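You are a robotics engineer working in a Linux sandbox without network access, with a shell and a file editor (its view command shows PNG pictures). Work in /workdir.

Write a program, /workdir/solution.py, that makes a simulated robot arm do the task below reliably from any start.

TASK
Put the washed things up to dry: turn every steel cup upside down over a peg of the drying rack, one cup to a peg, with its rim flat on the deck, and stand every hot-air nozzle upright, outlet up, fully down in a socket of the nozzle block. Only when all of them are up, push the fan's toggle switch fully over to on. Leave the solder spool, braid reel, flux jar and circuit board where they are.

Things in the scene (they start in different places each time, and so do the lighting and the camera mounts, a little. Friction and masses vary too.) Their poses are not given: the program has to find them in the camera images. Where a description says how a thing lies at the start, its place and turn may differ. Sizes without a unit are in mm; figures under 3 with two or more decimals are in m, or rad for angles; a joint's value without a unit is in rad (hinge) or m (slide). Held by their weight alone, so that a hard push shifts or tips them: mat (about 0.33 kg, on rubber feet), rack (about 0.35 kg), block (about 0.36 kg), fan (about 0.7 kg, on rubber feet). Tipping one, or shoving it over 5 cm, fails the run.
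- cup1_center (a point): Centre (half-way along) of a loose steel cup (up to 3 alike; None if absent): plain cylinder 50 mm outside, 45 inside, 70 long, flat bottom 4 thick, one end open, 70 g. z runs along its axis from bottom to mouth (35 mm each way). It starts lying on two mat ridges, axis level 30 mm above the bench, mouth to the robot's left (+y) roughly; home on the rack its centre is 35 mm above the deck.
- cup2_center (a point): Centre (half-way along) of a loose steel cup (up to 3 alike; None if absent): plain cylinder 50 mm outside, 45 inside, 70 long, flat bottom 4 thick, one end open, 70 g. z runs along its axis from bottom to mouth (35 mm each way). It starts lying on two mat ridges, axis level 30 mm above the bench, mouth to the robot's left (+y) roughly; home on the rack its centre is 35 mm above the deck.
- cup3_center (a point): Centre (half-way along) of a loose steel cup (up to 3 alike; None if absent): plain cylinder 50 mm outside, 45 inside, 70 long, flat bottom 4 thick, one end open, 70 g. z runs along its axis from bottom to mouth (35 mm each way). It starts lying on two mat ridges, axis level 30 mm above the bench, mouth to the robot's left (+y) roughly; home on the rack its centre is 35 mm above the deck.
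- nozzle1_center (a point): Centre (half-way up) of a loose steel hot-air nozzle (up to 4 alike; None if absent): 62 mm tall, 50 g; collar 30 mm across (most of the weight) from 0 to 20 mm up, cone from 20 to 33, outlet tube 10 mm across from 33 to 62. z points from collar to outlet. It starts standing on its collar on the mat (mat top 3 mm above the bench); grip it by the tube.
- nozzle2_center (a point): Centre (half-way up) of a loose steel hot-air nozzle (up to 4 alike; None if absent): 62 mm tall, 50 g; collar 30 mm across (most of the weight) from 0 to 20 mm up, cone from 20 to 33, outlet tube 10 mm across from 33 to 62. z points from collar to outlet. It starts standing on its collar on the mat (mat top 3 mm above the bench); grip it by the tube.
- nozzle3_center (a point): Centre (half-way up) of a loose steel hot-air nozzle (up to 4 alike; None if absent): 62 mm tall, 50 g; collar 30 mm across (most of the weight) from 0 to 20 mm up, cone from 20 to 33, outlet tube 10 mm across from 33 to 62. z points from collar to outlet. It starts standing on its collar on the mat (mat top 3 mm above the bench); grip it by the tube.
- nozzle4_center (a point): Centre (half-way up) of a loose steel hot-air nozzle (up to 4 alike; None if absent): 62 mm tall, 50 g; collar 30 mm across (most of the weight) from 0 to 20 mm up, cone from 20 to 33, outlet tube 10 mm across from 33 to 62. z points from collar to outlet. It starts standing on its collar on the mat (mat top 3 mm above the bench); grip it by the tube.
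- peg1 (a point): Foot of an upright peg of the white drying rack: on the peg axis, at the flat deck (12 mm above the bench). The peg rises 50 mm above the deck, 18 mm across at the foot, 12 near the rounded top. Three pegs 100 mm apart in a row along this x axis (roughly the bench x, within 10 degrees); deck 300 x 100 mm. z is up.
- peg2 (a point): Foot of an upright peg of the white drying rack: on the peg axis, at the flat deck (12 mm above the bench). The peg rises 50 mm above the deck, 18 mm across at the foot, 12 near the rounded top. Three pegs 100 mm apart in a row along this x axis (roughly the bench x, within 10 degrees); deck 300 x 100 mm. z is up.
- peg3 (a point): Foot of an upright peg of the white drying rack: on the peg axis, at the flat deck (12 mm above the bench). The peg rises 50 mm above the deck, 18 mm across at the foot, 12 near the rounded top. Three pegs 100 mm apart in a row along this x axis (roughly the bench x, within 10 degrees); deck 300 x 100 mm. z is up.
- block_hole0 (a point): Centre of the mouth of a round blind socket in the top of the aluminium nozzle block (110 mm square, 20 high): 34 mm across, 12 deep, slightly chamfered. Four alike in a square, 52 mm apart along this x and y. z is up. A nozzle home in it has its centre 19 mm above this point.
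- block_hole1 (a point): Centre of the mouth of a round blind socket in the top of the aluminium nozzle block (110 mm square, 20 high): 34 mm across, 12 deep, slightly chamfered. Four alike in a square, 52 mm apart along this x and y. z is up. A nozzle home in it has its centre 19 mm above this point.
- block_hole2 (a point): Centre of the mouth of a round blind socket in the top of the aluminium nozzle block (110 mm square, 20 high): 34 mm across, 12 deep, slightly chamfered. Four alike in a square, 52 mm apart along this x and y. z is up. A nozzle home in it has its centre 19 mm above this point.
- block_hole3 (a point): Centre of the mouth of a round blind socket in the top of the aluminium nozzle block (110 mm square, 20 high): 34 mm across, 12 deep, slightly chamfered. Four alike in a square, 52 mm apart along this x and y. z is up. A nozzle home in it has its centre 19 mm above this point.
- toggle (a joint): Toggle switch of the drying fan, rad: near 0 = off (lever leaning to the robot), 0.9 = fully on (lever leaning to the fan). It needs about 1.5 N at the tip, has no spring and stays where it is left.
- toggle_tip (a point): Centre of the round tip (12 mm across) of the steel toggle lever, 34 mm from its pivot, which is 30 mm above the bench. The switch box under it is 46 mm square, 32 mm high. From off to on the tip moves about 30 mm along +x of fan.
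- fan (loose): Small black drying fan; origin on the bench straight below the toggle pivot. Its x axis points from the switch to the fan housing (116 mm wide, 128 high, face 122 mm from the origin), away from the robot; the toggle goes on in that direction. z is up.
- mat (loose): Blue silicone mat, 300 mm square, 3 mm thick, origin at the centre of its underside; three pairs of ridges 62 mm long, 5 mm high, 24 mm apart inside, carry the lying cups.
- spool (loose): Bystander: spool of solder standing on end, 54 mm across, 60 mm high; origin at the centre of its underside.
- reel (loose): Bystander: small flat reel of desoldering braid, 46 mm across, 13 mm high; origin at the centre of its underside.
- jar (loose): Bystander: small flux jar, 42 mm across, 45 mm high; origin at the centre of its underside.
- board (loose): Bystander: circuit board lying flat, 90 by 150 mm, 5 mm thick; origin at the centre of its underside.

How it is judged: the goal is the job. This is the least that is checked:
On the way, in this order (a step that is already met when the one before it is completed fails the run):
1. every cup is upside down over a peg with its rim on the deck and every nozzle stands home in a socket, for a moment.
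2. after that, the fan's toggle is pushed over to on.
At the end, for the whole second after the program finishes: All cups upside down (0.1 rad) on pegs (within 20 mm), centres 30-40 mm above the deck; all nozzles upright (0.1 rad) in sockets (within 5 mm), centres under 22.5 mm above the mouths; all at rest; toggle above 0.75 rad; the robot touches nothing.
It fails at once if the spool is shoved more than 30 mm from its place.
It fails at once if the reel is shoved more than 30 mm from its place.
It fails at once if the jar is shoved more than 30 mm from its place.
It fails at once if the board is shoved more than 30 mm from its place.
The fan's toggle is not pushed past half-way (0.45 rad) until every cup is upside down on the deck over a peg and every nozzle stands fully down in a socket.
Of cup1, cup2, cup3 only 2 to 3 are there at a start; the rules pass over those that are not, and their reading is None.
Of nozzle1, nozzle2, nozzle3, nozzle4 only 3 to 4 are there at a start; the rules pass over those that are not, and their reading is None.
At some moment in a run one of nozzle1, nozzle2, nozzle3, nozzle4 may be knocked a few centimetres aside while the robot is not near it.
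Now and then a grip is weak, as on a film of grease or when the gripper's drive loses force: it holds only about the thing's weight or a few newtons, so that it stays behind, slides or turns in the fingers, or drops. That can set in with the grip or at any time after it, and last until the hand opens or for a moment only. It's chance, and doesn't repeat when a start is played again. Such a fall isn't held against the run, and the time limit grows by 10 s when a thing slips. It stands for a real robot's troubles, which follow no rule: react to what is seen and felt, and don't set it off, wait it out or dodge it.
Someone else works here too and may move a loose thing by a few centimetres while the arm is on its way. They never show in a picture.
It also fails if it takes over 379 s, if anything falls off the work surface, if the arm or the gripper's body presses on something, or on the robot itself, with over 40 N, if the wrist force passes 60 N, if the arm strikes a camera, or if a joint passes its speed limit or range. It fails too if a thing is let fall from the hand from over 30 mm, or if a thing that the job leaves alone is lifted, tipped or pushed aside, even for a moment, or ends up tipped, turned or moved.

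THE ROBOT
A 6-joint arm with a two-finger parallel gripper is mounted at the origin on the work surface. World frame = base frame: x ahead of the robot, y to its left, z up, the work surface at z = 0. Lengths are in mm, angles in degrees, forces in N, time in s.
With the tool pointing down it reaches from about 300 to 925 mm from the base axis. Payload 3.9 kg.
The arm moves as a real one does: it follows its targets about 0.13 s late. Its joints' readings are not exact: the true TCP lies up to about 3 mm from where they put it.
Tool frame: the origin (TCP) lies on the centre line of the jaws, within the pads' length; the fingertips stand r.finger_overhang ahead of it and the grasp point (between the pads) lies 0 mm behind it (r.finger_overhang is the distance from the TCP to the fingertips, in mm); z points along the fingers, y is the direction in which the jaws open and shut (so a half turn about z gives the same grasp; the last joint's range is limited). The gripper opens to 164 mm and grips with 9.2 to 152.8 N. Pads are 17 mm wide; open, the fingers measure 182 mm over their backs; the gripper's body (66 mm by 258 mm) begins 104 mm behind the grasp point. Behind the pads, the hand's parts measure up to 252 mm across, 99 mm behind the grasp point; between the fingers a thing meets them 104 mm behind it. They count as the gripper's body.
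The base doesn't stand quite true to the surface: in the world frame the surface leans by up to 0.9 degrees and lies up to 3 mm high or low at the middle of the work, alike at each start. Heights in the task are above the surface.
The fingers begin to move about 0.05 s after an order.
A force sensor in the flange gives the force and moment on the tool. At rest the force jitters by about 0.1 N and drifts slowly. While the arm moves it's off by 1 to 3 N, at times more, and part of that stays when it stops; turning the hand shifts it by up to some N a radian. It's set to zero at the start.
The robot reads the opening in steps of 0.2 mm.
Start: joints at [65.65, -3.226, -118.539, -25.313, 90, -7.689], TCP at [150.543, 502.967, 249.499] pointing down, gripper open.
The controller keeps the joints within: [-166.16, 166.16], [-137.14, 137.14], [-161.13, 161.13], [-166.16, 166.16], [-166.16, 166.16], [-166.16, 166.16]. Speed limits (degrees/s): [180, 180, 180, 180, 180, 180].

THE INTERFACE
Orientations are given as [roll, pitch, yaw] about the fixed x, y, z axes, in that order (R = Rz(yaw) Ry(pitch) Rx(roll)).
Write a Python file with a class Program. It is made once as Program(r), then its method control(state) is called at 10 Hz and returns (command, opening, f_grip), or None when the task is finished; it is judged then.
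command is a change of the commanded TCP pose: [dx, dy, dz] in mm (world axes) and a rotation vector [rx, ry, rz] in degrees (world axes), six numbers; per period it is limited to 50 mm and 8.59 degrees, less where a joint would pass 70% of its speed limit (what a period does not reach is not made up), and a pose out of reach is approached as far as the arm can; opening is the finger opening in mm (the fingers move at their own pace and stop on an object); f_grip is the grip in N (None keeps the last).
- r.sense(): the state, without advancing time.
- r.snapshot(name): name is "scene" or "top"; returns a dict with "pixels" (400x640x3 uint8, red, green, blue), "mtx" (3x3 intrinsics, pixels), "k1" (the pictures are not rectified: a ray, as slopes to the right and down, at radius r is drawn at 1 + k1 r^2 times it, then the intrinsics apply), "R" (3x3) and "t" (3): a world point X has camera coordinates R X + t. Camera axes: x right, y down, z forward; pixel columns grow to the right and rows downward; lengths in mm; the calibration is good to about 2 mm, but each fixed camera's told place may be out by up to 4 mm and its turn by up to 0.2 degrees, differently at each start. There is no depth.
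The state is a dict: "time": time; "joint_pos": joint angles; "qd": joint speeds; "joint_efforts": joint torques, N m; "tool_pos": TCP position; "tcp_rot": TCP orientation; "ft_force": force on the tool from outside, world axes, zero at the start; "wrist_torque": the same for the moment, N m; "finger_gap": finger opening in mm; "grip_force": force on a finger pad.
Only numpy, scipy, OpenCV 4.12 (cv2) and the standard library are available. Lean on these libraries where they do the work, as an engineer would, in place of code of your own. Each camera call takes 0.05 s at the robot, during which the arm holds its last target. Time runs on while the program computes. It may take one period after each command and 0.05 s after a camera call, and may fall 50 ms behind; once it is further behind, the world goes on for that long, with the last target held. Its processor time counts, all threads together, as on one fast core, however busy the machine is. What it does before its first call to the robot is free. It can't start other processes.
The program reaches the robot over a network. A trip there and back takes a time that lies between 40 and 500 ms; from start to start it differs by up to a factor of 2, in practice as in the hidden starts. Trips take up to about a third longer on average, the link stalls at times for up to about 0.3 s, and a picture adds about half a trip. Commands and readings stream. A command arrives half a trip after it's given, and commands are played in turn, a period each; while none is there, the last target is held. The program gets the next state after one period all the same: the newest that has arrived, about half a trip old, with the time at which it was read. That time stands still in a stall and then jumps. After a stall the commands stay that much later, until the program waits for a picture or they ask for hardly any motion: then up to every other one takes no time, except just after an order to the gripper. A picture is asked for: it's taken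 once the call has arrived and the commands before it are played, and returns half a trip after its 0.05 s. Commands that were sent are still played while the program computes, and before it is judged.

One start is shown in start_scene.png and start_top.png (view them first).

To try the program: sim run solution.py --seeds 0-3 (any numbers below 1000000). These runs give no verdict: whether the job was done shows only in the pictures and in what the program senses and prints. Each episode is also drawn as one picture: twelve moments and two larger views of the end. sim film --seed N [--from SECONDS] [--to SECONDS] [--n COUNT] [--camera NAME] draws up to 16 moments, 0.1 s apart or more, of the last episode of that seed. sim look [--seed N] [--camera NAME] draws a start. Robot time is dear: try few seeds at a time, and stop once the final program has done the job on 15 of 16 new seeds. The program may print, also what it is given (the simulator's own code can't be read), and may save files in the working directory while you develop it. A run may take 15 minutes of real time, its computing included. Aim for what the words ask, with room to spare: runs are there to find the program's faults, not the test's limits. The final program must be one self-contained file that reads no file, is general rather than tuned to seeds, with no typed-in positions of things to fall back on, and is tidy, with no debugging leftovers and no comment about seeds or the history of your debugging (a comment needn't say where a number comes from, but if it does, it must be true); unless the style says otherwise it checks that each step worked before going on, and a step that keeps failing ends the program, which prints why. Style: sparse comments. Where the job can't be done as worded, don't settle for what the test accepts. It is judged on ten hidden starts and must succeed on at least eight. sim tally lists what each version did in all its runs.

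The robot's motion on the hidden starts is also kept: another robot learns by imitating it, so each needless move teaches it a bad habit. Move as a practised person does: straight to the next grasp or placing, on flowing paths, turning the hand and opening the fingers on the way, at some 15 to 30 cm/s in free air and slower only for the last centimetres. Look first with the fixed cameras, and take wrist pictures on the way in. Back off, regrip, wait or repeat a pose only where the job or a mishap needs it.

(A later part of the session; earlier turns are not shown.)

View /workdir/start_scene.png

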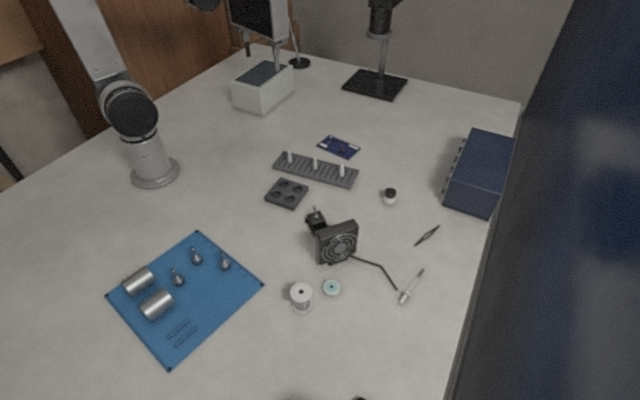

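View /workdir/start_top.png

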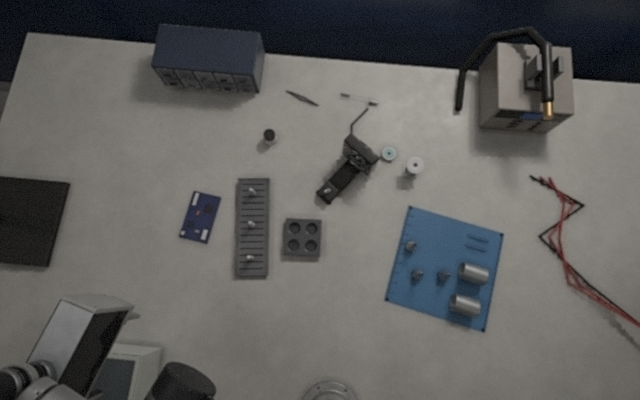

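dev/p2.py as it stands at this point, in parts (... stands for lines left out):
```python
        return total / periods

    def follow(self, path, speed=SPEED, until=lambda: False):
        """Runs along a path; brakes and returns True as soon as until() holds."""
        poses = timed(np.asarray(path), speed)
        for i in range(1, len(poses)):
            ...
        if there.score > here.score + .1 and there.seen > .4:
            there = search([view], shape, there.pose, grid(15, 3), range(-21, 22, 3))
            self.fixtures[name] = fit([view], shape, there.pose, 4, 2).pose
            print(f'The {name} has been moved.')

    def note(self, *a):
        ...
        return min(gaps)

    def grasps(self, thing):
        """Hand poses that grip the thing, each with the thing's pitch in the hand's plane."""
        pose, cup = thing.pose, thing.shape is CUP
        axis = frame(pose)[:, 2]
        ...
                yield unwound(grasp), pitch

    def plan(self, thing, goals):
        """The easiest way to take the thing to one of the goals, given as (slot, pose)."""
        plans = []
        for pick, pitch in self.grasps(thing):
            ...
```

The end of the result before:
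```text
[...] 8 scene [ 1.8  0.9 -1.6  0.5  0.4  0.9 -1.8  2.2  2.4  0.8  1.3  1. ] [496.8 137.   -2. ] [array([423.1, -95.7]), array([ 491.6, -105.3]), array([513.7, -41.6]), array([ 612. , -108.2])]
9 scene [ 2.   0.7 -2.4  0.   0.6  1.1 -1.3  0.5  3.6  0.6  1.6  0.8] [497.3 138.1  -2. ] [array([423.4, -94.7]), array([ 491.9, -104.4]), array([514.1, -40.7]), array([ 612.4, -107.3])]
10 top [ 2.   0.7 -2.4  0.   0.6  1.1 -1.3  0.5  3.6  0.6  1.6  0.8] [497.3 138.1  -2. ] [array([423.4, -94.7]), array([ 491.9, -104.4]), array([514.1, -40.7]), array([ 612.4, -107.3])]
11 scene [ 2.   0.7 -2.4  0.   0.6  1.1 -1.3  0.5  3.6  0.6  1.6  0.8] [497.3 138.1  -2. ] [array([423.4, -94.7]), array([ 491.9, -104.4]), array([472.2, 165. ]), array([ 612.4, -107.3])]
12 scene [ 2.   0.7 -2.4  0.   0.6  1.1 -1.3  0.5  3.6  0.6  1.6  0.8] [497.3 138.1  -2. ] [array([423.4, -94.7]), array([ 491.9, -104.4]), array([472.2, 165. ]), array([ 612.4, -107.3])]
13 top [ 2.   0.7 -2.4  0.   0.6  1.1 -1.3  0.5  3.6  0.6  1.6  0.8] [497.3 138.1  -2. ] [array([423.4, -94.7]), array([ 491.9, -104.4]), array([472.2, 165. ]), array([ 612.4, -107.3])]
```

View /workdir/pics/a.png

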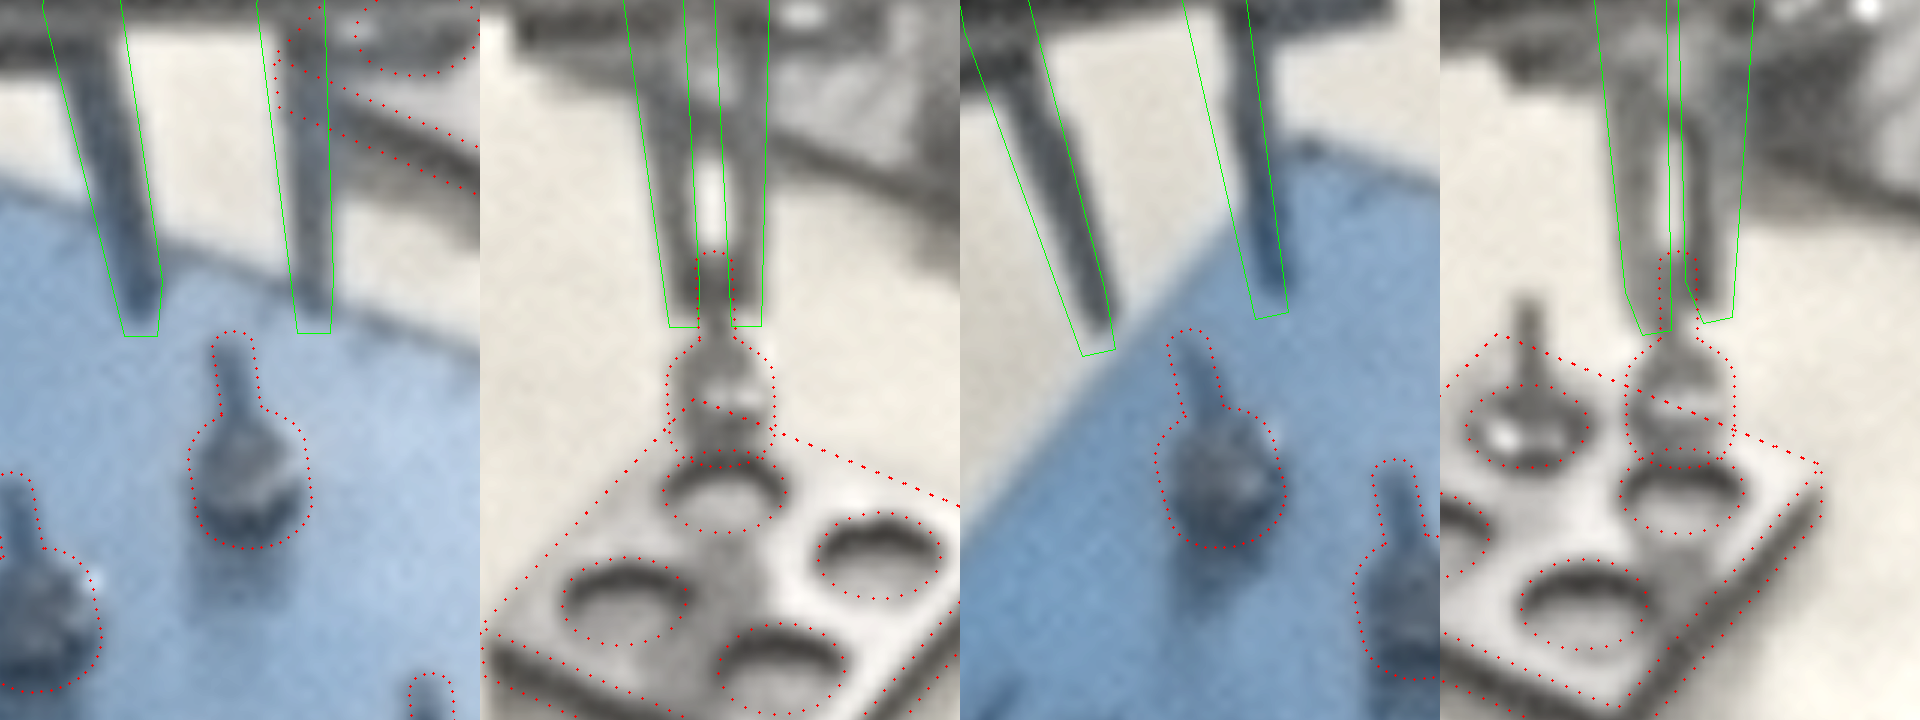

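```bash
cd /workdir; python3 - <<'E'
s=open('dev/p1.py').read()
a=s.index("    def use_hand(self"); b=s.index("# ---------------------------------------------------------------- moving")
s=s[:a]+'''    def use_hand(self, view, q, hand):
        cam, edges = view.camera, panel_edges(view, q, hand)
        if len(edges) >= 3:
            self.update([(self.row(cam, X, n), [*(n @ cam.jacobian(X)), 1], out) for X, n, out in edges],
                        [.8, .8, .8, .3], .35)


'''+s[b:]
s=s.replace("PANEL = vec(31, 121.5, -243, -125)","PANEL = vec(32, 121.5, -244, -124.5)")
s=s.replace("BENCH_R, BENCH_T = rot('xy', 0, 0), vec(0, 0, 0)","BENCH_R, BENCH_T = rot('xy', 0, 0), vec(0, 0, 0)")
s=s.replace('''        self.slopes = cv2.merge(''','''        self.strange = None
        self.slopes = cv2.merge(''')
s=s.replace('''        ok = unhidden(view.hidden, u)
        total, seen, count = total + (ok * e / (e + .05)).sum(1), seen + ok.sum(1), count + len(n)
''','''        e = e / (e + .05)
        if view.strange is not None:
            e = .6 * e + .5 * sample(view.strange, u - 1.5 * n) - .25 * sample(view.strange, u + 2.5 * n)
        ok = unhidden(view.hidden, u)
        total, seen, count = total + (ok * e).sum(1), seen + ok.sum(1), count + len(n)
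''')
s=s.replace('''class Calibration:''','''def changes(view, first, mat, known):
    """A view of what is new since the first picture, with the known solids left out."""
    new = copy.copy(view)
    share, on = steel_share(view, mat)
    ratio = np.log((view.grey + .1) / (first.grey + .1))
    # Broad changes are the arm's shadow.
    light = cv2.resize(cv2.medianBlur((128 + 100 * ratio[::2, ::2]).clip(0, 255).astype(np.uint8), 25), (640, 400))
    light = (light.astype(np.float32) - 128) / 100
    plain = (first.hidden | on) == 0
    new.strange = np.where(plain, np.abs(ratio - light) / .3 + np.abs(view.blue - first.blue) / .25, 1.5 * share).clip(0, 1)
    new.slopes = view.slopes - first.slopes * (plain * np.exp(light))[..., None]
    new.hidden = view.hidden | view.camera.mask(known, 1)
    return new


class Calibration:''')
s=s.replace("from dataclasses import dataclass","import copy\nfrom dataclasses import dataclass")
open('dev/p1.py','w').write(s)
E
cat > dev/p2.py <<'E'


# ---------------------------------------------------------------- the job

GRIP = 11.          # N: so light that a thing slides in the pads before the stiff arm can press hard
TOUCH = 3.          # N
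FLANGE = 270.       # from the TCP back to the force sensor
PRESENT = .3        # least score of a thing that is really there


@dataclass(eq=False)
class Thing:
    shape: Shape
    pose: np.ndarray
    start: np.ndarray
    slot: int = None        # its peg or socket, once it is there
    checked: bool = False   # seen in its slot
    strayed: bool = False   # has fallen, so that its pose is known less well
    doubt: bool = False     # a cup whose mouth may be at the other end
    tries: int = 0

    @property
    def cup(self):
        return self.shape is CUP

    @property
    def name(self):
        return 'cup' if self.cup else 'nozzle'

    @property
    def lying(self):
        return 45 < self.pose[4] < 135

    @property
    def width(self):
        return 50 if self.cup else 10

    @property
    def opening(self):
        return self.width + (34 if self.strayed else 24)

    @property
    def top(self):
        return np.vstack(self.solids())[:, 2].max()

    def solids(self):
        return [placed(self.pose, s) for s in self.shape.solids]


@dataclass
class Plan:
    pick: np.ndarray
    place: np.ndarray
    goal: np.ndarray
    slot: int
    cost: float


def hand_points(gap):
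    fine = np.r_[np.arange(11, -50, -10), -70, -100]
    return np.vstack([box((-8.5, 0, 8.5), (s * gap / 2, s * (gap / 2 + 9)), fine) for s in (-1, 1)]
                     + [box((-34, 34), np.linspace(-130, 130, 12), (-104, -140, -180, -246))])


def box_distance(points, corners):
    return np.linalg.norm(np.maximum(np.maximum(corners.min(0) - points, points - corners.max(0)), 0), axis=1)


def rod_distance(points, radius, low, high):
    return np.hypot((np.hypot(*points[:, :2].T) - radius).clip(0),
                    np.maximum(low - points[:, 2], points[:, 2] - high).clip(0))


def shifted(pose, by):
    return pose + np.r_[by, 0, 0]


def flipped(pose):
    return vec(*pose[:3], wrap(pose[3] + 180), 180 - pose[4])


class Program:
    def __init__(self, r):
        self.r = r
        self.cameras, self.first, self.fixtures, self.things = {}, {}, {}, []
        self.opening = 164.
        self.beside = 0.            # height of what stands between the open fingers
        self.aim = np.zeros(3)      # what touch has taught about the sockets' place
        self.sent = None
        self.steps = self.job()

    def control(self, state):
        self.state = state
        if self.sent is None:
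            self.take_over()
        try:
            next(self.steps)
        except StopIteration:
            return None
        except Stop as why:
            print('Stopped:', why)
            return None
        R, p = BENCH_R @ hand_frame(self.pose), BENCH_R @ self.pose[:3] + BENCH_T
        command = np.r_[p - self.sent[1], Rotation.from_matrix(R @ self.sent[0].T).as_rotvec(degrees=True)]
        self.sent = R, p
        return command, self.opening, GRIP

    def note(self, *a):
        pass

    def dev_hover(self):
        pass

    # ---- the arm

    def hand(self):
        return BENCH_R.T @ rot('xyz', *self.state['tcp_rot']), (self.state['tool_pos'] - BENCH_T) @ BENCH_R

    def take_over(self):
        self.sent = rot('xyz', *self.state['tcp_rot']), np.array(self.state['tool_pos'])
        R, p = self.hand()
        yaw = azimuth(R[:, 1]) + 90
        self.pose = unwound(vec(*p, yaw, np.degrees(np.arctan2(-R[:, 2] @ heading(yaw), -R[2, 2]))))

    def wrench(self):
        return np.r_[self.state['ft_force'] @ BENCH_R, 1000 * self.state['wrist_torque'] @ BENCH_R]

    def hold(self, periods, until=lambda: False):
        for _ in range(periods):
            if until():
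                return True
            yield
        return until()

    def mean_wrench(self, periods):
        total = 0
        for _ in range(periods):
            yield
            total = total + self.wrench()
        return total / periods

    def arrived(self):
        return np.linalg.norm(self.hand()[1] - self.pose[:3]) < .8

    def follow(self, path, speed=SPEED, until=lambda: False):
        """Runs along a path; brakes and returns True as soon as until() holds."""
        poses = timed(np.asarray(path), speed)
        for i in range(1, len(poses)):
            if until():
                if dist(poses[i], self.pose) > 4:
                    for share in .6, .9:
                        self.pose = poses[i - 1] + share * (poses[i] - poses[i - 1])
                        yield
                return True
            self.pose = poses[i]
            yield
        return False

    def travel(self, goal, clear, level, below=11, until=lambda: False):
        """Arches over to the goal, high enough for the hand and its load to pass the fan's housing."""
        fan = self.fixtures['fan']
        points = np.vstack([hand_points(max(self.opening, 50)), box((-30, 30), (-30, 30), [below])])
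        for level in np.arange(level, level + 100, 15):
            sweep = np.vstack([points @ hand_frame(p).T + p[:3]
                               for p in np.linspace(raised(self.pose, level), raised(goal, level), 20)])
            if box_distance((sweep - fan[:3]) @ frame(fan), FAN.solids[2]).min() > 18:
                break
        return (yield from self.follow(arch(self.pose, goal, clear, level), until=until))

    def approach(self, goal, opening):
        """Lifts the empty fingers clear, and sets them on the way to the goal."""
        clear, self.beside = self.beside + 17, 0.

        def on_the_way():
            if self.pose[2] >= clear:
                self.opening = opening

        near = dist(goal, self.pose) < 110
        yield from self.travel(goal, clear, max(clear + (5 if near else 25), 100 if near else 118), until=on_the_way)
        self.opening = opening

    # ---- seeing

    def look(self, name):
        shot = self.r.snapshot(name)
        self.state = self.r.sense()
        camera = self.cameras.setdefault(name, Camera(shot))
        q, hand = self.state['joint_pos'], self.hand()
        view = View(camera, shot['pixels'], camera.robot_mask(q, hand, self.state['finger_gap']))
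        view.name = name
        if self.things:
            top = self.cameras['top']
            poses = list(self.fixtures.values()) + [t.pose for t in self.things]
            pixels = [top.project(p[:3]) for p in poses]
            self.calibration.use_hand(view, q, hand)
            for pose, pixel in zip(poses, pixels):
                pose[:3] = top.ground(pixel, pose[2])
        return view

    def survey(self):
        views = [self.look('top'), self.look('scene')]
        self.calibration = Calibration([v.camera for v in views])
        rough = find_fixtures(views[0])
        mat = fit(views[:1], MAT, rough['mat'], 8, 4).pose
        mat = self.calibration.use_mat(views, [mat, fit(views[1:], MAT, mat, 16).pose])
        block = fit(views[:1], BLOCK, rough['block'], 10, 8).pose
        self.calibration.use_block([block, fit(views[1:], BLOCK, block, 6).pose])
        self.fixtures = {'mat': mat}
        for name in 'rack', 'block', 'fan':
            self.fixtures[name] = fit(views, FIXTURES[name], rough[name], 10, 6).pose
        self.things = [Thing(shape, pose, pose.copy()) for shape, pose in things_on_mat(views[0], mat)]
        cups = sum(t.cup for t in self.things)
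        if not (2 <= cups <= 3 and 3 <= len(self.things) - cups <= 4):
            raise Stop(f'I see {cups} cups and {len(self.things) - cups} nozzles')
        for view in views:
            self.first[view.name] = first = copy.copy(view)
            first.hidden = view.hidden | view.camera.mask([s for t in self.things for s in t.solids()], 2)

    def news(self, view, but):
        known = [s for t in self.things if t not in but for s in t.solids()]
        return changes(view, self.first[view.name], self.fixtures['mat'], known)

    def in_sight(self, name, thing):
        camera = self.cameras[name]
        hidden = camera.robot_mask(joints_for(self.pose), (hand_frame(self.pose), self.pose[:3]), self.opening)
        return unhidden(hidden, outline(camera, thing.shape, thing.pose)[0]).mean()

    def check_fixture(self, name, view):
        """Follows a fixture that has been moved, with what is on it."""
        shape, pose = FIXTURES[name], self.fixtures[name]
        here, there = search([view], shape, pose, grid(3, 1.5)), search([view], shape, pose, grid(60, 4))
        self.note('fixture', name, here.score, there.score, here.seen, here.pose - pose)
        if there.score < here.score + .05 or there.seen < .4:
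            return False
        there = search([view], shape, there.pose, grid(16, 4), range(-20, 21, 4))
        self.fixtures[name] = moved = fit([view], shape, there.pose, 4, 2).pose
        print(f'The {name} has been moved.')
        for thing in self.things:
            if self.support(thing.pose, {name: pose}):
                thing.pose = vec(*placed(moved, (thing.pose[:3] - pose[:3]) @ frame(pose)),
                                 thing.pose[3] + moved[3] - pose[3], thing.pose[4])
        return True

    def support(self, pose, fixtures=None):
        """Height of the surface under a place."""
        for name, at in (fixtures or self.fixtures).items():
            slab = FIXTURES[name].solids[0]
            if box_distance([raised(pose, 2)[:3] - at[:3]] @ frame(at), slab)[0] < 1e-6:
                return slab[:, 2].max()
        return 0.

    def on_mat(self, thing):
        mat = self.fixtures['mat']
        return np.abs((thing.pose[:3] - mat[:3]) @ frame(mat))[:2].max() < 130

    def sharpen(self, thing, top):
        """Places a thing on the mat by its colour, which is more exact than by its edges."""
        if not self.on_mat(thing):
            return False
        shape = thing.shape if thing.cup or thing.lying else NOZZLE_SHOULDER
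        steel = steel_share(top, self.fixtures['mat'])
        found = fit_steel(top, steel, shape, thing.pose, (-8, -4, 0, 4, 8) if thing.strayed and thing.lying else (0,))
        self.note('sharpen', thing.name, found.score, found.seen, found.pose - thing.pose)
        if found.score < (.09 if thing.cup else .04) or found.seen < .7 or dist(found.pose, thing.pose) > 9:
            return False
        thing.pose = found.pose
        return True

    def confirm(self, thing):
        """Looks whether the thing still lies where it did."""
        sight = {name: self.in_sight(name, thing) for name in self.cameras}
        view = self.look('top' if sight['top'] > min(sight['scene'], .95) else 'scene')
        if view.name == 'top' and self.on_mat(thing):
            return self.sharpen(thing, view), view
        found = fit([self.news(view, [thing])], thing.shape, thing.pose, 12)
        self.note('confirm', view.name, thing.name, found.score, found.seen, found.pose - thing.pose)
        return found.score > PRESENT and dist(found.pose, thing.pose) < 8, view

    def resting_poses(self, thing, at):
        floor = self.support(at)
        if thing.cup:
            yield vec(*at[:2], floor + 35, 0, 180), (0,)
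            yield vec(*at[:2], floor + 25, 0, 90), range(0, 180, 15)
        else:
            yield vec(*at[:2], floor + 31, 0, 0), (0,)
            yield vec(*at[:2], floor + 15, 0, 90), range(0, 360, 20)

    def find(self, thing, views):
        """Searches the pictures for a thing that has been knocked or has fallen."""
        if self.check_fixture('mat', views[0]):
            return True
        new = [self.news(v, [thing]) for v in views]
        size, z = (5, 30) if thing.cup else (2.5, 22)
        total = count = 0
        for view in new:
            free = (1 - view.hidden).astype(np.float32)
            strange, X = plan_view(view.camera, cv2.GaussianBlur(view.strange * free, (0, 0), size), z, 5)
            total, count = total + strange, count + plan_view(view.camera, free, z, 5)[0]
        weight = total / (count + .5) / (1 + (np.linalg.norm(X - thing.pose[:3], axis=-1) / 450) ** 2)
        peaks = weight == maximum_filter(weight, 9)
        fits = []
        for at in X[peaks][np.argsort(-weight[peaks])[:3]]:
            for pose, turns in self.resting_poses(thing, at):
                rough = search(new, thing.shape, pose, grid(21, 3.5), turns).pose
                rough[2] += self.support(rough) - self.support(at)
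                fits.append(fit(new, thing.shape, rough, 4, 9 if pose[4] == 90 else 0, 3))
        slots = self.free_slots(thing)
        homes = [search(new, thing.shape, pose, grid(10 if thing.cup else 2, 1)) for _, pose in slots]
        best, i = max(fits, key=lambda f: f.score), np.argmax([f.score for f in homes])
        self.note('find', thing.name, [(round(float(f.score), 2), round(float(f.seen), 2), f.pose) for f in sorted(fits, key=lambda f: -f.score)[:3]], homes[i].score)
        if homes[i].score > max(PRESENT, best.score - .02):
            thing.pose, thing.slot, thing.checked = homes[i].pose, slots[i][0], True
            return True
        if best.score < PRESENT or best.seen < .35:
            return False
        old, thing.pose = thing.pose, best.pose
        if thing.cup:
            if thing.lying and abs(wrap(best.pose[3] - old[3])) > 90:
                thing.pose = flipped(best.pose)
            self.settle_on_ridges(thing)
            thing.doubt |= not (thing.lying and 45 < old[4] < 135 and abs(wrap(thing.pose[3] - old[3])) < 35
                                and dist(thing.pose, old) < 70)
        thing.strayed = thing.lying != thing.cup or not self.on_mat(thing) or thing.doubt
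        self.sharpen(thing, views[0])
        return True

    def settle_on_ridges(self, thing):
        mat = self.fixtures['mat']
        x, y, _ = (thing.pose[:3] - mat[:3]) @ frame(mat)
        askew = wrap(thing.pose[3] - mat[3] - 90, 180)
        if thing.lying and self.on_mat(thing) and abs(wrap(x, 95)) < 8 and y < -30 and abs(askew) < 12:
            thing.pose[2:4] = 30, thing.pose[3] - askew

    def recover(self, thing, views=()):
        """Finds the thing again, moving the arm out of the way if it has to."""
        views = {v.name: v for v in views}
        for aside in None, -45, 60:
            if aside:
                bearing = np.clip(azimuth(thing.pose) + aside, -65, 70)
                out = vec(*480 * heading(bearing)[:2], 220, self.pose[3] + bearing - azimuth(self.pose), 0)
                yield from self.approach(unwound(out), self.opening)
                views = {}
            if self.find(thing, [views.get(name) or self.look(name) for name in ('top', 'scene')]):
                self.note('found', thing.pose, thing.slot, thing.strayed, thing.doubt)
                return
        raise Stop(f'a {thing.name} is lost')

    def check_placed(self, view):
        """Notes which of the placed things show in their slots, and returns those that are missing."""
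        done = [t for t in self.things if t.slot is not None]
        new, missing = self.news(view, done), []
        for thing in done:
            found = search([new], thing.shape, thing.pose, grid(10, 2) if thing.cup else grid(2, 1))
            self.note('placed', view.name, thing.name, thing.slot, found.score, found.seen)
            if found.seen > .8:
                thing.checked = True
                if found.score < .15:
                    missing.append(thing)
        return missing

    # ---- planning

    def slots(self, thing):
        if thing.cup:
            return [vec(*p + 35 * UP, 0, 180) for p in placed(self.fixtures['rack'], PEGS)]
        return [vec(*p + 19 * UP, 0, 0) for p in placed(self.fixtures['block'], SOCKETS)]

    def free_slots(self, thing):
        taken = [t.slot for t in self.things if t.cup == thing.cup]
        return [(i, pose) for i, pose in enumerate(self.slots(thing)) if i not in taken]

    def rests(self, thing):
        """Free places on the mat's ridges, where a cup can be laid down."""
        mat = self.fixtures['mat']
        poses = [vec(*placed(mat, (x, -75, 30)), mat[3] + turn, 90) for x in (-95, 0, 95) for turn in (90, -90)]
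        return [(None, p) for p in poses if all(dist(p, t.pose) > 58 for t in self.things if t is not thing)]

    def clearance(self, pose, thing):
        points = hand_points(thing.opening) @ hand_frame(pose).T + pose[:3]
        gaps = [30.]
        for name in 'rack', 'block', 'fan':
            local = (points - self.fixtures[name][:3]) @ frame(self.fixtures[name])
            gaps += [box_distance(local, s).min() for s in FIXTURES[name].solids]
            if name == 'fan':
                gaps.append(rod_distance(local + (8, 0, 0), 14, 30, 68).min())
            if name == 'rack':
                gaps += [rod_distance(local - peg, 9, 0, 50).min() for peg in PEGS]
        for other in self.things:
            if other is not thing:
                local = (points - other.pose[:3]) @ frame(other.pose)
                rods = [(25, -35, 35)] if other.cup else [(15, -31, -6), (5, -6, 31)]
                gaps += [rod_distance(local, *rod).min() for rod in rods]
        return min(gaps)

    def grasps(self, thing):
        """Hand poses that grip the thing, each with the thing's pitch in the hand's plane."""
        pose, axis = thing.pose, frame(thing.pose)[:, 2]
        if thing.lying:
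            ways = [(pose[3] + turn, sign * pose[4], lean) for turn, sign in ((0, 1), (180, -1))
                    for lean in (-45, -30, 0, 30, 45)]
        else:
            ways = [(yaw, pose[4], lean) for yaw in range(-180, 180, 15) for lean in ((-45, 45) if thing.cup else (0,))]
        for yaw, pitch, lean in ways:
            grasp = vec(0, 0, 0, yaw, lean)
            if thing.cup:
                grasp[:3] = pose[:3] - (0 if thing.doubt else 5) * axis + (2 if thing.strayed else 6) * hand_frame(grasp)[:, 2]
            else:
                grasp[:3] = pose[:3] + (21 * axis + 4 * UP if thing.lying else 27 * UP)
            if reachable(grasp) and reachable(shifted(grasp, 90 * UP)):
                yield unwound(grasp), pitch

    def placings(self, pick, pitch, held, goals):
        """Ways to bring a thing, gripped at pick with its centre at held in the hand, to the goals."""
        for slot, goal in goals:
            if goal[4] == 90:
                ways = [(goal[3], 90), (goal[3] + 180, -90)]
            else:
                ways = [(pick[3] + turn, goal[4]) for turn in (0, -15, 15, -30, 30, -60, 60, -100, 100, -140, 140, 180)]
            for yaw, end in ways:
                place = vec(0, 0, 0, yaw, wrap(pick[4] + end - pitch))
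                if abs(place[4]) <= 60:
                    place[:3] = goal[:3] - hand_frame(place) @ held
                    yield Plan(pick, place, goal, slot, .5 * abs(wrap(yaw - pick[3])) + 4 * max(abs(place[4]) - 45, 0)
                               + .1 * dist(pick, place))

    def easiest(self, thing, plans):
        best = None
        for plan in sorted(plans, key=lambda p: p.cost):
            if best and plan.cost >= best.cost:
                break
            if reachable(plan.place) and reachable(shifted(plan.place, 90 * UP)):
                plan.place, room = unwound(plan.place), self.clearance(plan.place, thing)
                plan.cost += 25 * max(6 - room, 0) + (100 if abs(plan.place[3] - plan.pick[3]) > 180 else 0)
                if room > 1 and (best is None or plan.cost < best.cost):
                    best = plan
        return best

    def plan(self, thing, goals):
        """The easiest way to take the thing to one of the goals, given as (slot, pose)."""
        plans = []
        for pick, pitch in self.grasps(thing):
            room = self.clearance(pick, thing)
            # An upright hand hides least with its broad side to the scene camera.
            askew = 0 if pick[4] else abs(wrap(pick[3] - azimuth(self.cameras['scene'].at - pick[:3]), 180))
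            if room > 0:
                for plan in self.placings(pick, pitch, (thing.pose[:3] - pick[:3]) @ hand_frame(pick), goals):
                    plan.cost += .3 * abs(pick[3] - self.pose[3]) + 25 * max(10 - room, 0) + askew
                    plans.append(plan)
        return self.easiest(thing, plans)

    def plan_transfer(self, thing):
        free = self.free_slots(thing)
        if not thing.cup:
            # Far sockets first: they hide none of the others from the scene camera.
            free.sort(key=lambda f: -dist(f[1], self.cameras['scene'].at))
            return next(filter(None, (self.plan(thing, [f]) for f in free)), None)
        return self.plan(thing, free) or self.plan(thing, self.rests(thing))

    # ---- handling

    def holding(self, thing):
        return self.state['finger_gap'] > .7 * thing.width

    def hover(self, thing, pick):
        return shifted(raised(pick, max(thing.top, 66) + 23), heading(pick[3]) * pick[4] * .7)

    def grip(self, thing, pick):
        rest = self.wrench()
        path = bend(self.pose, raised(pick, self.pose[2] - (0 if thing.strayed else 15)), raised(pick, thing.top + 8))
        self.beside = thing.top
        if thing.strayed or dist(self.pose, pick) > 40:
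            bumped = lambda: self.wrench()[2] - rest[2] > 2 * TOUCH
            pace = lambda P: np.where(P[:, 2] > thing.top + 16, 130, 25)
            above = raised(pick, thing.top + 16)
            if (yield from self.follow([*bend(self.pose, raised(pick, self.pose[2]), above), pick], pace, bumped)):
                return False
        else:
            yield from self.follow(bend(self.pose, raised(pick, self.pose[2] - 10), pick), 130)
        self.opening = 0.
        yield from self.hold(4)
        yield from self.hold(14, lambda: self.state['finger_gap'] < thing.width + 1.5 and self.state['grip_force'] > .5
                             or not self.holding(thing))
        self.note('grip', self.state['finger_gap'], self.state['grip_force'])
        return abs(self.state['finger_gap'] - thing.width) < 3

    def lower(self, thing, home, creep_from, speed, rest):
        """Goes down until the thing touches; returns how far above home it did, or None."""
        heights = []

        def touched():
            if self.wrench()[2] - rest[2] > TOUCH:
                heights.append(self.hand()[1][2] - home[2])
            return bool(heights) or not self.holding(thing)

        def pace(P):
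            return np.select([P[:, 2] > home[2] + creep_from, P[:, 2] > home[2] + 1], [100, speed], 8)

        path = bend(self.pose, raised(home, self.pose[2]), raised(home, self.pose[2] - min(3 * dist(home, self.pose), 8)))
        yield from self.follow([*path, shifted(home, -7 * UP)], pace, touched)
        yield from self.hold(8, lambda: touched() or self.arrived())
        self.note('touch', thing.name, heights[:1], home, self.wrench() - rest)
        return heights[0] if heights else None

    def contact_side(self, rest, height):
        """Where, seen from above the TCP, the load touches a level surface at that height."""
        yield from self.hold(3)
        w = (yield from self.mean_wrench(3)) - rest
        moment = w[3:] - np.cross(FLANGE * hand_frame(self.pose)[:, 2] + (height - self.pose[2]) * UP, w[:3])
        self.note('rim', w, vec(-moment[1], moment[0], 0) / max(w[2], 1))
        return vec(-moment[1], moment[0], 0) / max(w[2], 1)

    def seat_nozzle(self, thing, home):
        """Lowers a nozzle into its socket, stepping off the socket's edge if it lands on that."""
        rest, slid = self.wrench(), 0
        for attempt in range(4):
            above = yield from self.lower(thing, home, 16, 7 if attempt else 13, rest)
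            if above is None or above < 6 or not self.holding(thing):
                break
            side = yield from self.contact_side(rest, 20)
            side += self.pose[:3] * (1, 1, 0) - self.slots(thing)[thing.slot][:3] * (1, 1, 0) if self.pose[4] else 0
            give = max(home[2] + above - self.hand()[1][2], 0)
            slid += give
            if slid > 9:
                break
            step = -3.2 * side / max(np.linalg.norm(side), 1)
            self.aim += step / 2
            home = shifted(home, step - give * UP)
            lifted = raised(self.pose, self.hand()[1][2] + 2.5)
            yield from self.follow([self.pose, lifted, shifted(lifted, step)], 25)
            yield from self.hold(8, lambda: self.wrench()[2] - rest[2] < 1.5)

    def hang_cup(self, thing, home):
        """Lowers a cup over its peg; returns False if it meets the peg's top instead."""
        rest = self.wrench()
        if thing.doubt:
            met = lambda: self.wrench()[2] - rest[2] > TOUCH
            if (yield from self.follow([self.pose, shifted(home, 56 * UP), shifted(home, 40 * UP)], 15, met)):
                return False
        above = yield from self.lower(thing, home, 6, 18, rest)
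        return above is None or above < 30

    def let_go(self, thing):
        self.opening = thing.opening
        yield from self.hold(3)
        self.beside = thing.top

    def carry(self, thing, over, clear):
        """Returns False, with the fingers open again, if the thing slips out on the way."""
        start = self.pose

        def slipping():
            weak = self.state['grip_force'] < .6 * GRIP and dist(self.pose, start) < 5 and self.pose[2] > start[2] + 15
            return weak or not self.holding(thing)

        if (yield from self.travel(over, clear, 140, 56, slipping)):
            yield from self.follow([self.pose, raised(self.pose, max(self.pose[2], clear))], 150)
            yield from self.hold(8, lambda: not self.holding(thing) or self.arrived())
            if self.holding(thing):
                yield from self.travel(over, clear, 140, 56, lambda: not self.holding(thing))
        if self.holding(thing):
            return True
        print(f'A {thing.name} has slipped.')
        self.opening, self.beside = thing.opening, 0
        return False

    def transfer(self, thing):
        """One try at taking a thing to its slot. Whatever happens, the thing's pose is known afterwards."""
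        plan = self.plan_transfer(thing)
        if plan is None:
            raise Stop(f'a {thing.name} lies where the hand cannot take it')
        self.note('plan', thing.name, plan.pick, plan.place, plan.slot)
        yield from self.approach(self.hover(thing, plan.pick), thing.opening)
        before = thing.pose.copy()
        there, view = self.confirm(thing)
        if not there:
            print(f'A {thing.name} is not where it was.')
            yield from self.recover(thing, [view])
            return
        if not (yield from self.grip(thing, shifted(plan.pick, thing.pose[:3] - before[:3]))):
            print(f'The grip on a {thing.name} has failed.')
            yield from self.let_go(thing)
            return
        thing.slot = plan.slot
        over = shifted(plan.place, (64 if thing.cup else 34) * UP)
        held = yield from self.carry(thing, over, self.pose[2] + 52)
        if held:
            view = self.look('scene')
            held = self.holding(thing)
        if not held:
            thing.slot = None
            if dist(self.pose, plan.pick) > 130:
                yield from self.hold(8)
                thing.pose = vec(*self.pose[:3], thing.pose[3] + self.pose[3] - plan.pick[3], thing.pose[4])
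                thing.doubt |= thing.cup
                yield from self.recover(thing)
            return
        if plan.slot is None:
            yield from self.lay_down(thing, plan)
            return
        self.check_fixture('rack' if thing.cup else 'block', view)
        self.dev_hover()
        goal = self.slots(thing)[plan.slot]
        home = shifted(plan.place, goal[:3] - plan.goal[:3])
        if not thing.cup:
            yield from self.seat_nozzle(thing, shifted(home, self.aim))
        elif not (yield from self.hang_cup(thing, home)):
            yield from self.turn_back(thing, home, goal)
            return
        thing.pose, thing.checked, thing.strayed, thing.doubt = goal, False, False, False
        yield from self.let_go(thing)

    def lay_down(self, thing, plan):
        yield from self.lower(thing, plan.place, 10, 18, self.wrench())
        thing.pose, thing.slot, thing.strayed = plan.goal, None, False
        yield from self.let_go(thing)

    def turn_back(self, thing, home, goal):
        """Lays a cup that would not go over its peg on the mat, to take it afresh."""
        print('A cup does not go over its peg.')
        held = (goal[:3] - home[:3]) @ hand_frame(home)
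        plan = self.easiest(thing, self.placings(home, 0 if thing.doubt else 180, held, self.rests(thing)))
        if plan is None:
            raise Stop('there is nowhere to lay a cup down')
        thing.slot, thing.doubt, thing.pose = None, False, plan.goal
        if (yield from self.carry(thing, shifted(plan.place, 70 * UP), self.pose[2] + 20)):
            yield from self.look_and_lay(thing, plan)
        else:
            thing.doubt = True

    def look_and_lay(self, thing, plan):
        yield from self.hold(8, self.arrived)
        yield from self.lay_down(thing, plan)

    def switch_on(self):
        fan = self.fixtures['fan']
        ways = [vec(*placed(fan, (-42, 0, 66)), fan[3] + turn, 0) for turn in (90, -90)]
        start = min((unwound(w) for w in ways if reachable(w)), key=lambda w: abs(w[3] - self.pose[3]))
        yield from self.approach(raised(start, 90), 0)
        view = self.look('scene')
        self.check_fixture('fan', view)
        self.check_placed(view)
        self.check_placed(self.look('top'))
        fan = self.fixtures['fan']
        at = lambda x, z=66: vec(*placed(fan, (x, 0, z)), *start[3:])
        yield from self.follow([self.pose, *bend(at(-42, 80), at(-42), at(-33))], 80)
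        rest = self.wrench()

        def log():
            self.note('push', (self.hand()[1] - fan[:3]) @ frame(fan), (self.wrench() - rest)[:3] @ frame(fan), (self.wrench() - rest)[3:] @ frame(fan))

        yield from self.follow([self.pose, at(3)], 25, log)
        yield from self.hold(8, log)
        yield from self.follow([self.pose, *bend(at(-3), at(-15), at(-15, 120))], 120)
        yield from self.hold(3)
        self.look('top'), self.look('scene')

    def job(self):
        self.survey()
        while todo := [t for t in self.things if t.slot is None]:
            thing = min(todo, key=lambda t: (t.tries == 0, not t.cup, dist(t.pose, self.pose)))
            thing.tries += 1
            if thing.tries > 8:
                raise Stop(f'a {thing.name} cannot be put up')
            yield from self.transfer(thing)
        yield from self.switch_on()
E
(cat dev/p1.py dev/p2.py; echo "EXTRA=1"; cat dev/wrap.py) > dev/run.py; mkdir -p data/old; mv data/r_* data/old; sim run dev/run.py --seeds 2-3
```

```text
seed 2: stopped at 66.13 s: the program stopped with an error, or used up its computing time (66.13 s, 0.74 s of it while the program computed)
  peaks (forces smoothed over 0.04 s; joint_speed as a share of its limit): {'wrist_N': 24.77, 'joint_speed': 0.52}; upsets: ['rack was moved 19 mm at 9.1 s', 'nozzle3 knocked at 62.5 s']
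  printed:
    Traceback (most recent call last):
      File "/workdir/dev/run.py", line 1291, in control
        if c is None: s.save()
                      ~~~~~~^^
      File "/workdir/dev/run.py", line 1282, in save
        _pk.dump(dict(pics=s.pics,log=s.log,notes=s.notes),open(f,'wb'))
        ~~~~~~~~^^^^^^^^^^^^^^^^^^^^^^^^^^^^^^^^^^^^^^^^^^^^^^^^^^^^^^^^
    _pickle.PicklingError: Can't pickle <class '__main__.Robot'>: attribute lookup Robot on __main__ failed
    0.6 plan cup [ 515.26 -180.2    25.76   82.96  -45.  ] [540.96 371.64  47.76  82.96  45.  ] 2
    5.1 sharpen cup 0.14 0.92 [0. 0. 0. 0. 0.]
    6.5 grip 49.91 11.0
    9.8 fixture rack 0.26 0.31 1.0 [-3. -3.  0.  0.  0.]
    11.6 touch cup [np.float64(0.9498403957984323)] [543.18 372.15  47.76  82.96  45.  ] [   0.48   -1.06    3.89 -986.55  -25.75  124.27]
    11.9 plan cup [ 613.08 -191.63   25.76   82.96  -45.  ] [443.19 373.9   47.76  82.96  45.  ] 1
    15.4 sharpen cup 0.13 0.89 [0.   0.25 0.   0.   0.  ]
    16.7 grip 49.91 11.0
    20.2 fixture rack 0.24 0.31 1.0 [-3. -3.  0.  0.  0.]
    The rack has been moved.
    22.1 touch cup [np.float64(3.4009375980904366)] [459.21 357.94  47.76  82.96  45.  ] [   -2.48    -0.79    14.14 -2692.46   714.86  -557.07]
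    22.4 plan nozzle [470.68  19.61  61.   135.     0.  ] [444.58 200.01  66.   135.     0.  ] 1
    24.9 confirm scene nozzle 0.38 1.0 [-0.2 -4.4  0.   0.   0. ]
    25.9 grip 9.55 11.0
    28.0 fixture block 0.59 0.59 1.0 [ 3. -3.  0.  0.  0.]
    29.5 touch nozzle [np.float64(10.333090385327935)] [444.64 200.89  66.   135.     0.  ] [ -1.4   -0.1    5.81  29.43 248.01  -2.94]
    30.1 rim [  -5.91   -1.78   24.21 -368.85 1343.29   -2.08] [22.94  8.39  0.  ]
    31.6 touch nozzle [np.float64(10.67361454760551)] [441.63 199.79  63.75 135.     0.  ] [ -0.33   0.45   3.51  65.85 109.23   7.82]
    32.2 rim [  -5.34    2.57   20.79  534.67 1340.02   14.87] [ 18.04 -14.03   0.  ]
    33.7 touch nozzle [np.float64(11.125361152375731)] [439.1  201.75  62.91 135.     0.  ] [-0.47 -0.13  6.23 14.11 24.8   6.38]
    34.3 rim [ -0.28   1.95  16.87 485.28 183.17  -2.12] [-5.49 -8.34  0.  ]
    37.4 touch nozzle [np.float64(0.9642523749595782)] [440.86 204.42  61.92 135.     0.  ] [  -0.57   -0.68    7.42 -339.31  130.98   17.71]
    37.6 plan nozzle [458.52 -92.3   61.   135.     0.  ] [496.63 199.98  66.   135.     0.  ] 3
    39.9 confirm scene nozzle 0.47 1.0 [ 3.  -3.3  0.   0.   0. ]
    40.9 grip 9.55 10.97
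    43.2 fixture block 0.56 0.56 1.0 [ 3. -3.  0.  0.  0.]
    44.9 touch nozzle [np.float64(9.79403036308193)] [494.53 202.24  66.   135.     0.  ] [ -2.47   0.68   5.97  64.6  314.75   4.98]
    45.5 rim [  -5.85   -0.86   23.63 -343.65 1369.65  -17.51] [21.27 -2.83  0.  ]
    48.5 touch nozzle [np.float64(-0.9208364330256629)] [491.36 202.66  63.44 135.     0.  ] [ 0.08 -0.09  3.76  5.21 53.87  4.6 ]
    48.8 plan nozzle [ 638.49 -115.57   61.    135.      0.  ] [443.52 149.39  66.   135.     0.  ] 0
    51.1 confirm scene nozzle 0.56 1.0 [-0.2 -0.5  0.   0.   0. ]
    52.1 grip 9.55 11.91
    54.6 fixture block 0.54 0.54 1.0 [ 3.  -1.5  0.   0.   0. ]
    56.3 touch nozzle [np.float64(9.071242719730364)] [439.83 151.32  66.   135.     0.  ] [  -0.08   -0.75    5.1  -324.28   18.17    5.9 ]
    56.9 rim [   0.7    -0.21   -0.35 -121.18 -168.02   -1.13] [-55.92 -54.37   0.  ]
    59.0 touch nozzle [np.float64(3.3867590039713775)] [442.12 153.55  60.09 135.     0.  ] [ -0.38   0.01   3.86 -22.09 211.43  -4.55]
    61.1 fixture fan 0.63 0.63 1.0 [0.  1.5 0.  0.  0. ]
    61.1 placed scene cup 2 0.0 0.0
    61.1 placed scene cup 1 0.29 0.17
    61.1 placed scene nozzle 3 0.53 1.0
    61.1 placed scene nozzle 1 0.59 1.0
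    61.1 placed scene nozzle 0 0.43 1.0
    61.5 placed top cup 2 0.52 1.0
    61.5 placed top cup 1 0.66 1.0
    61.5 placed top nozzle 3 0.0 0.0
    61.5 placed top nozzle 1 0.0 0.0
    61.5 placed top nozzle 0 0.0 0.0
    62.0 push [-40.84   0.35  80.34] [0. 0. 0.] [0. 0. 0.]
    62.0 push [-40.62   0.19  74.44] [ 0.02  0.39 -1.09] [-0.28 18.73 12.75]
    62.2 push [-37.71  -0.12  67.2 ] [ 0.57 -0.04 -1.57] [ -4.09 -18.08  18.56]
    62.2 push [-35.05  -0.11  66.07] [ 0.47  0.5  -1.23] [-10.23 -56.36  20.37]
    62.4 push [-31.36   0.13  66.26] [-4.52 -0.66  4.28] [-237.4  1188.95   20.63]
    62.5 push [-29.14   0.31  66.59] [-3.55 -0.36  4.18] [ -97.7  1033.58   15.71]
    62.6 push [-26.71   0.37  66.51] [-3.38  0.25  3.17] [ -9.01 761.46  19.57]
    62.6 push [-24.92   0.33  66.42] [-3.24  0.02  2.61] [ -3.74 673.84  13.66]
    62.8 push [-22.29   0.28  66.24] [-2.48 -0.03  1.78] [ -9.05 562.03  19.42]
    62.9 push [-19.41   0.2   66.15] [-1.47  0.19  1.21] [-18.79 508.52  20.19]
    63.0 push [-16.94   0.19  66.13] [-1.97  0.18  1.54] [-47.73 452.25   9.  ]
    63.0 push [-14.82   0.13  66.1 ] [-1.49  0.39  1.68] [-86.34 408.    24.1 ]
    63.1 push [-12.39   0.16  66.1 ] [-1.33 -0.44  1.39] [-176.45  388.75   10.62]
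    63.3 push [-9.61  0.06 65.94] [-2.42 -0.53 -0.09] [-226.47  467.76   12.92]
    63.4 push [-7.46  0.08 65.59] [-2.22 -0.06 -1.81] [-62.45 701.1   19.85]
    63.5 push [-4.89  0.17 65.7 ] [-2.1  -0.18 -1.17] [  8.6  640.41  12.13]
    63.6 push [-2.22  0.2  65.88] [-1.73  0.24 -1.58] [  8.08 628.65  10.08]
    63.7 push [ 0.28  0.25 65.99] [-1.99 -0.14 -1.57] [ 15.73 618.46  16.94]
    63.8 push [ 2.2   0.22 66.09] [-1.65  0.27 -1.96] [  3.72 570.09  11.49]
    63.9 push [ 2.81  0.18 66.08] [-2.15  0.09 -1.67] [  4.12 607.41  21.2 ]
    64.0 push [ 2.95  0.18 66.12] [-2.2   0.37 -1.52] [  8.36 617.97  25.19]
    64.1 push [ 2.97  0.21 66.11] [-2.28  0.16 -1.57] [  8.3  640.68  13.95]
    64.2 push [ 3.    0.22 66.15] [-2.4   0.35 -1.75] [ -4.41 620.89  21.1 ]
    64.3 push [ 3.01  0.13 66.17] [-2.01  0.36 -1.83] [ 31.4  627.44  20.54]
    /workdir/data/r_123578.pkl slow [(0.0, 0.75), (19.7, 0.14)]
seed 3: stopped at 61.54 s: the program stopped with an error, or used up its computing time (61.54 s, 0.98 s of it while the program computed)
  peaks (forces smoothed over 0.04 s; joint_speed as a share of its limit): {'wrist_N': 22.53, 'joint_speed': 0.5}; upsets: ['rack was moved 25 mm at 2.9 s', 'nozzle3 knocked at 32.2 s']
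  printed:
    Traceback (most recent call last):
      File "/workdir/dev/run.py", line 1291, in control
        if c is None: s.save()
                      ~~~~~~^^
      File "/workdir/dev/run.py", line 1282, in save
        _pk.dump(dict(pics=s.pics,log=s.log,notes=s.notes),open(f,'wb'))
        ~~~~~~~~^^^^^^^^^^^^^^^^^^^^^^^^^^^^^^^^^^^^^^^^^^^^^^^^^^^^^^^^
    _pickle.PicklingError: Can't pickle <class '__main__.Robot'>: attribute lookup Robot on __main__ failed
    0.8 plan cup [ 476.24 -211.75   25.76   79.37  -45.  ] [418.48 306.84  47.76  79.37  45.  ] 0
    5.5 sharpen cup 0.14 0.94 [0.5  0.75 0.   0.   0.  ]
    6.9 grip 49.91 10.99
    10.2 fixture rack 0.24 0.33 1.0 [-1.5  3.   0.   0.   0. ]
    The rack has been moved.
    12.2 touch cup [np.float64(3.419957136991364)] [410.31 317.5   47.76  79.37  45.  ] [   -4.18    -0.92    21.57 -4005.68  1611.51  -738.23]
    12.5 plan cup [ 571.98 -238.61   25.76   79.37  -45.  ] [510.28 320.12  47.76  79.37  45.  ] 1
    16.2 sharpen cup 0.13 0.91 [-1.25  0.5   0.    0.    0.  ]
    17.7 grip 49.91 10.99
    21.1 fixture rack 0.3 0.3 1.0 [0. 0. 0. 0. 0.]
    23.0 touch cup [np.float64(3.8568852960086772)] [510.38 319.5   47.76  79.37  45.  ] [   -3.68    -0.39    19.63 -3706.74  1583.93  -738.7 ]
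    23.3 plan nozzle [550.78 -40.21  61.   120.     0.  ] [416.29 186.6   66.   120.     0.  ] 1
    26.0 confirm scene nozzle 0.45 1.0 [-2.7 -2.   0.   0.   0. ]
    27.1 grip 9.55 11.0
    29.5 fixture block 0.59 0.58 1.0 [ 1.5 -1.5  0.   0.   0. ]
    32.4 touch nozzle [np.float64(-1.9989784451923214)] [416.38 187.89  66.   120.     0.  ] [  -2.62   -0.77    7.88 -118.05  451.79    9.88]
    32.7 plan nozzle [495.52 -72.68  61.   135.     0.  ] [468.26 184.26  66.   135.     0.  ] 3
    34.9 confirm scene nozzle 0.44 0.88 [ 0.9 -0.4  0.   0.   0. ]
    36.0 grip 9.55 10.96
    38.4 fixture block 0.53 0.51 1.0 [ 1.5 -3.   0.   0.   0. ]
    41.4 touch nozzle [np.float64(-2.0967262412638448)] [468.13 184.61  66.   135.     0.  ] [ -0.47   1.5    7.44 392.04 294.78  -2.01]
    41.7 plan nozzle [ 548.34 -108.62   61.    135.      0.  ] [412.63 136.37  66.   135.     0.  ] 0
    43.9 confirm scene nozzle 0.05 0.93 [10.4 11.4  0.   0.   0. ]
    A nozzle is not where it was.
    44.3 fixture mat 0.73 0.71 0.6 [-1.5  3.   0.   0.   0. ]
    44.3 find nozzle [(0.59, 0.62, array([523. , -30.4,  34. ,   0. ,   0. ])), (0.56, 0.32, array([428.9 , 354.5 ,  27.  ,  20.75,  90.  ])), (0.52, 0.46, array([483.8, 308.7,  27. , 257. ,  90. ]))] 0.1
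    44.3 sharpen nozzle 0.13 1.0 [0.75 3.5  0.   0.   0.  ]
    44.3 found [523.75 -26.9   34.     0.     0.  ] None False False
    44.3 plan nozzle [523.75 -26.9   61.   135.     0.  ] [412.79 136.48  66.   135.     0.  ] 0
    45.9 confirm scene nozzle 0.5 1.0 [-2.2 -1.8  0.   0.   0. ]
    47.0 grip 9.55 11.0
    49.2 fixture block 0.51 0.5 1.0 [ 1.5 -3.   0.   0.   0. ]
    50.8 touch nozzle [np.float64(10.15071865695269)] [412.66 137.26  66.   135.     0.  ] [ -0.69   1.16   4.04 153.27 182.58   7.86]
    51.5 rim [  0.28   1.2   -0.08 227.73 -18.33   2.27] [ -70.79 -155.43    0.  ]
    53.7 touch nozzle [np.float64(4.323706320633406)] [413.98 140.17  60.09 135.     0.  ] [  -0.73   -0.18    5.06 -132.85  202.14   19.94]
    56.1 fixture fan 0.64 0.63 1.0 [-1.5  0.   0.   0.   0. ]
    56.1 placed scene cup 0 0.0 0.0
    56.1 placed scene cup 1 0.0 0.0
    56.1 placed scene nozzle 3 0.44 0.82
    56.1 placed scene nozzle 0 0.54 1.0
    56.1 placed scene nozzle 1 0.56 1.0
    56.5 placed top cup 0 0.49 1.0
    56.5 placed top cup 1 0.54 1.0
    56.5 placed top nozzle 3 0.57 0.8
    56.5 placed top nozzle 0 0.0 0.0
    56.5 placed top nozzle 1 0.62 0.68
    57.1 push [-40.84   0.61  85.08] [0. 0. 0.] [0. 0. 0.]
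    57.2 push [-40.95   0.48  78.74] [-0.68  0.79 -0.09] [-8.28 49.02 13.35]
    57.3 push [-39.68   0.12  71.5 ] [-0.93  0.3  -0.81] [ 8.95 46.5  12.24]
    57.3 push [-38.64  -0.2   68.04] [-1.37  0.74 -2.02] [-14.36  34.26  10.28]
    57.5 push [-34.43  -0.08  66.04] [-0.55  0.09 -0.25] [-11.87  -4.41  -1.87]
    57.5 push [-33.39   0.02  66.05] [-4.07 -0.63  2.18] [-199.8   956.01   13.06]
    57.7 push [-29.28   0.41  66.51] [-5.08 -0.22  4.3 ] [  19.22 1140.74   22.25]
    57.8 push [-26.74   0.41  66.56] [-5.11  0.26  4.74] [  42.57 1135.43   33.75]
    57.9 push [-24.26   0.41  66.56] [-5.36 -0.07  4.58] [  39.87 1144.84   31.42]
    58.0 push [-21.98   0.46  66.59] [-5.34  0.31  4.52] [  37.56 1156.73   34.68]
    58.1 push [-19.48   0.44  66.57] [-5.74  0.14  4.41] [  26.65 1145.11   40.06]
    58.1 push [-17.56   0.45  66.63] [-5.39  0.25  5.07] [  28.71 1165.62   44.51]
    58.2 push [-15.13   0.46  66.57] [-5.65  0.55  4.96] [  55.16 1173.39   34.71]
    58.4 push [-12.18   0.5   66.62] [-5.26  0.06  4.87] [  40.95 1175.16   44.47]
    58.5 push [-9.32  0.44 66.51] [-5.12  0.69  4.  ] [  59.63 1132.81   28.87]
    58.5 push [-7.7   0.37 66.48] [-4.66  0.53  3.3 ] [ 65.46 995.43  27.16]
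    58.6 push [-4.81  0.28 66.34] [-4.34 -0.17  2.96] [ -1.03 888.24  32.72]
    58.7 push [-2.59  0.23 66.23] [-4.2   0.13  1.96] [ -8.96 773.87  26.64]
    58.9 push [ 0.42  0.13 66.14] [-3.58  0.46  1.6 ] [ -9.55 623.    23.17]
    59.0 push [ 2.11  0.15 66.17] [-2.64  0.28  1.98] [-25.24 512.45  23.11]
    59.0 push [ 2.86  0.1  66.15] [-2.55  0.26  1.44] [-11.61 464.39  20.62]
    59.1 push [ 3.    0.11 66.13] [-2.55  0.51  1.78] [-60.22 497.55  20.15]
    59.2 push [ 3.01  0.12 66.16] [-2.54  0.2   1.79] [-83.41 488.83  11.55]
    59.4 push [ 3.01  0.14 66.15] [-2.43 -0.05  1.46] [-80.34 494.21   5.69]
    /workdir/data/r_40095.pkl slow [(0.0, 0.72), (43.5, 0.28)]
seed 2 drawn, picture: /workdir/pics/film_29_2.png
seed 3 drawn, picture: /workdir/pics/film_29_3.png
2 run
```

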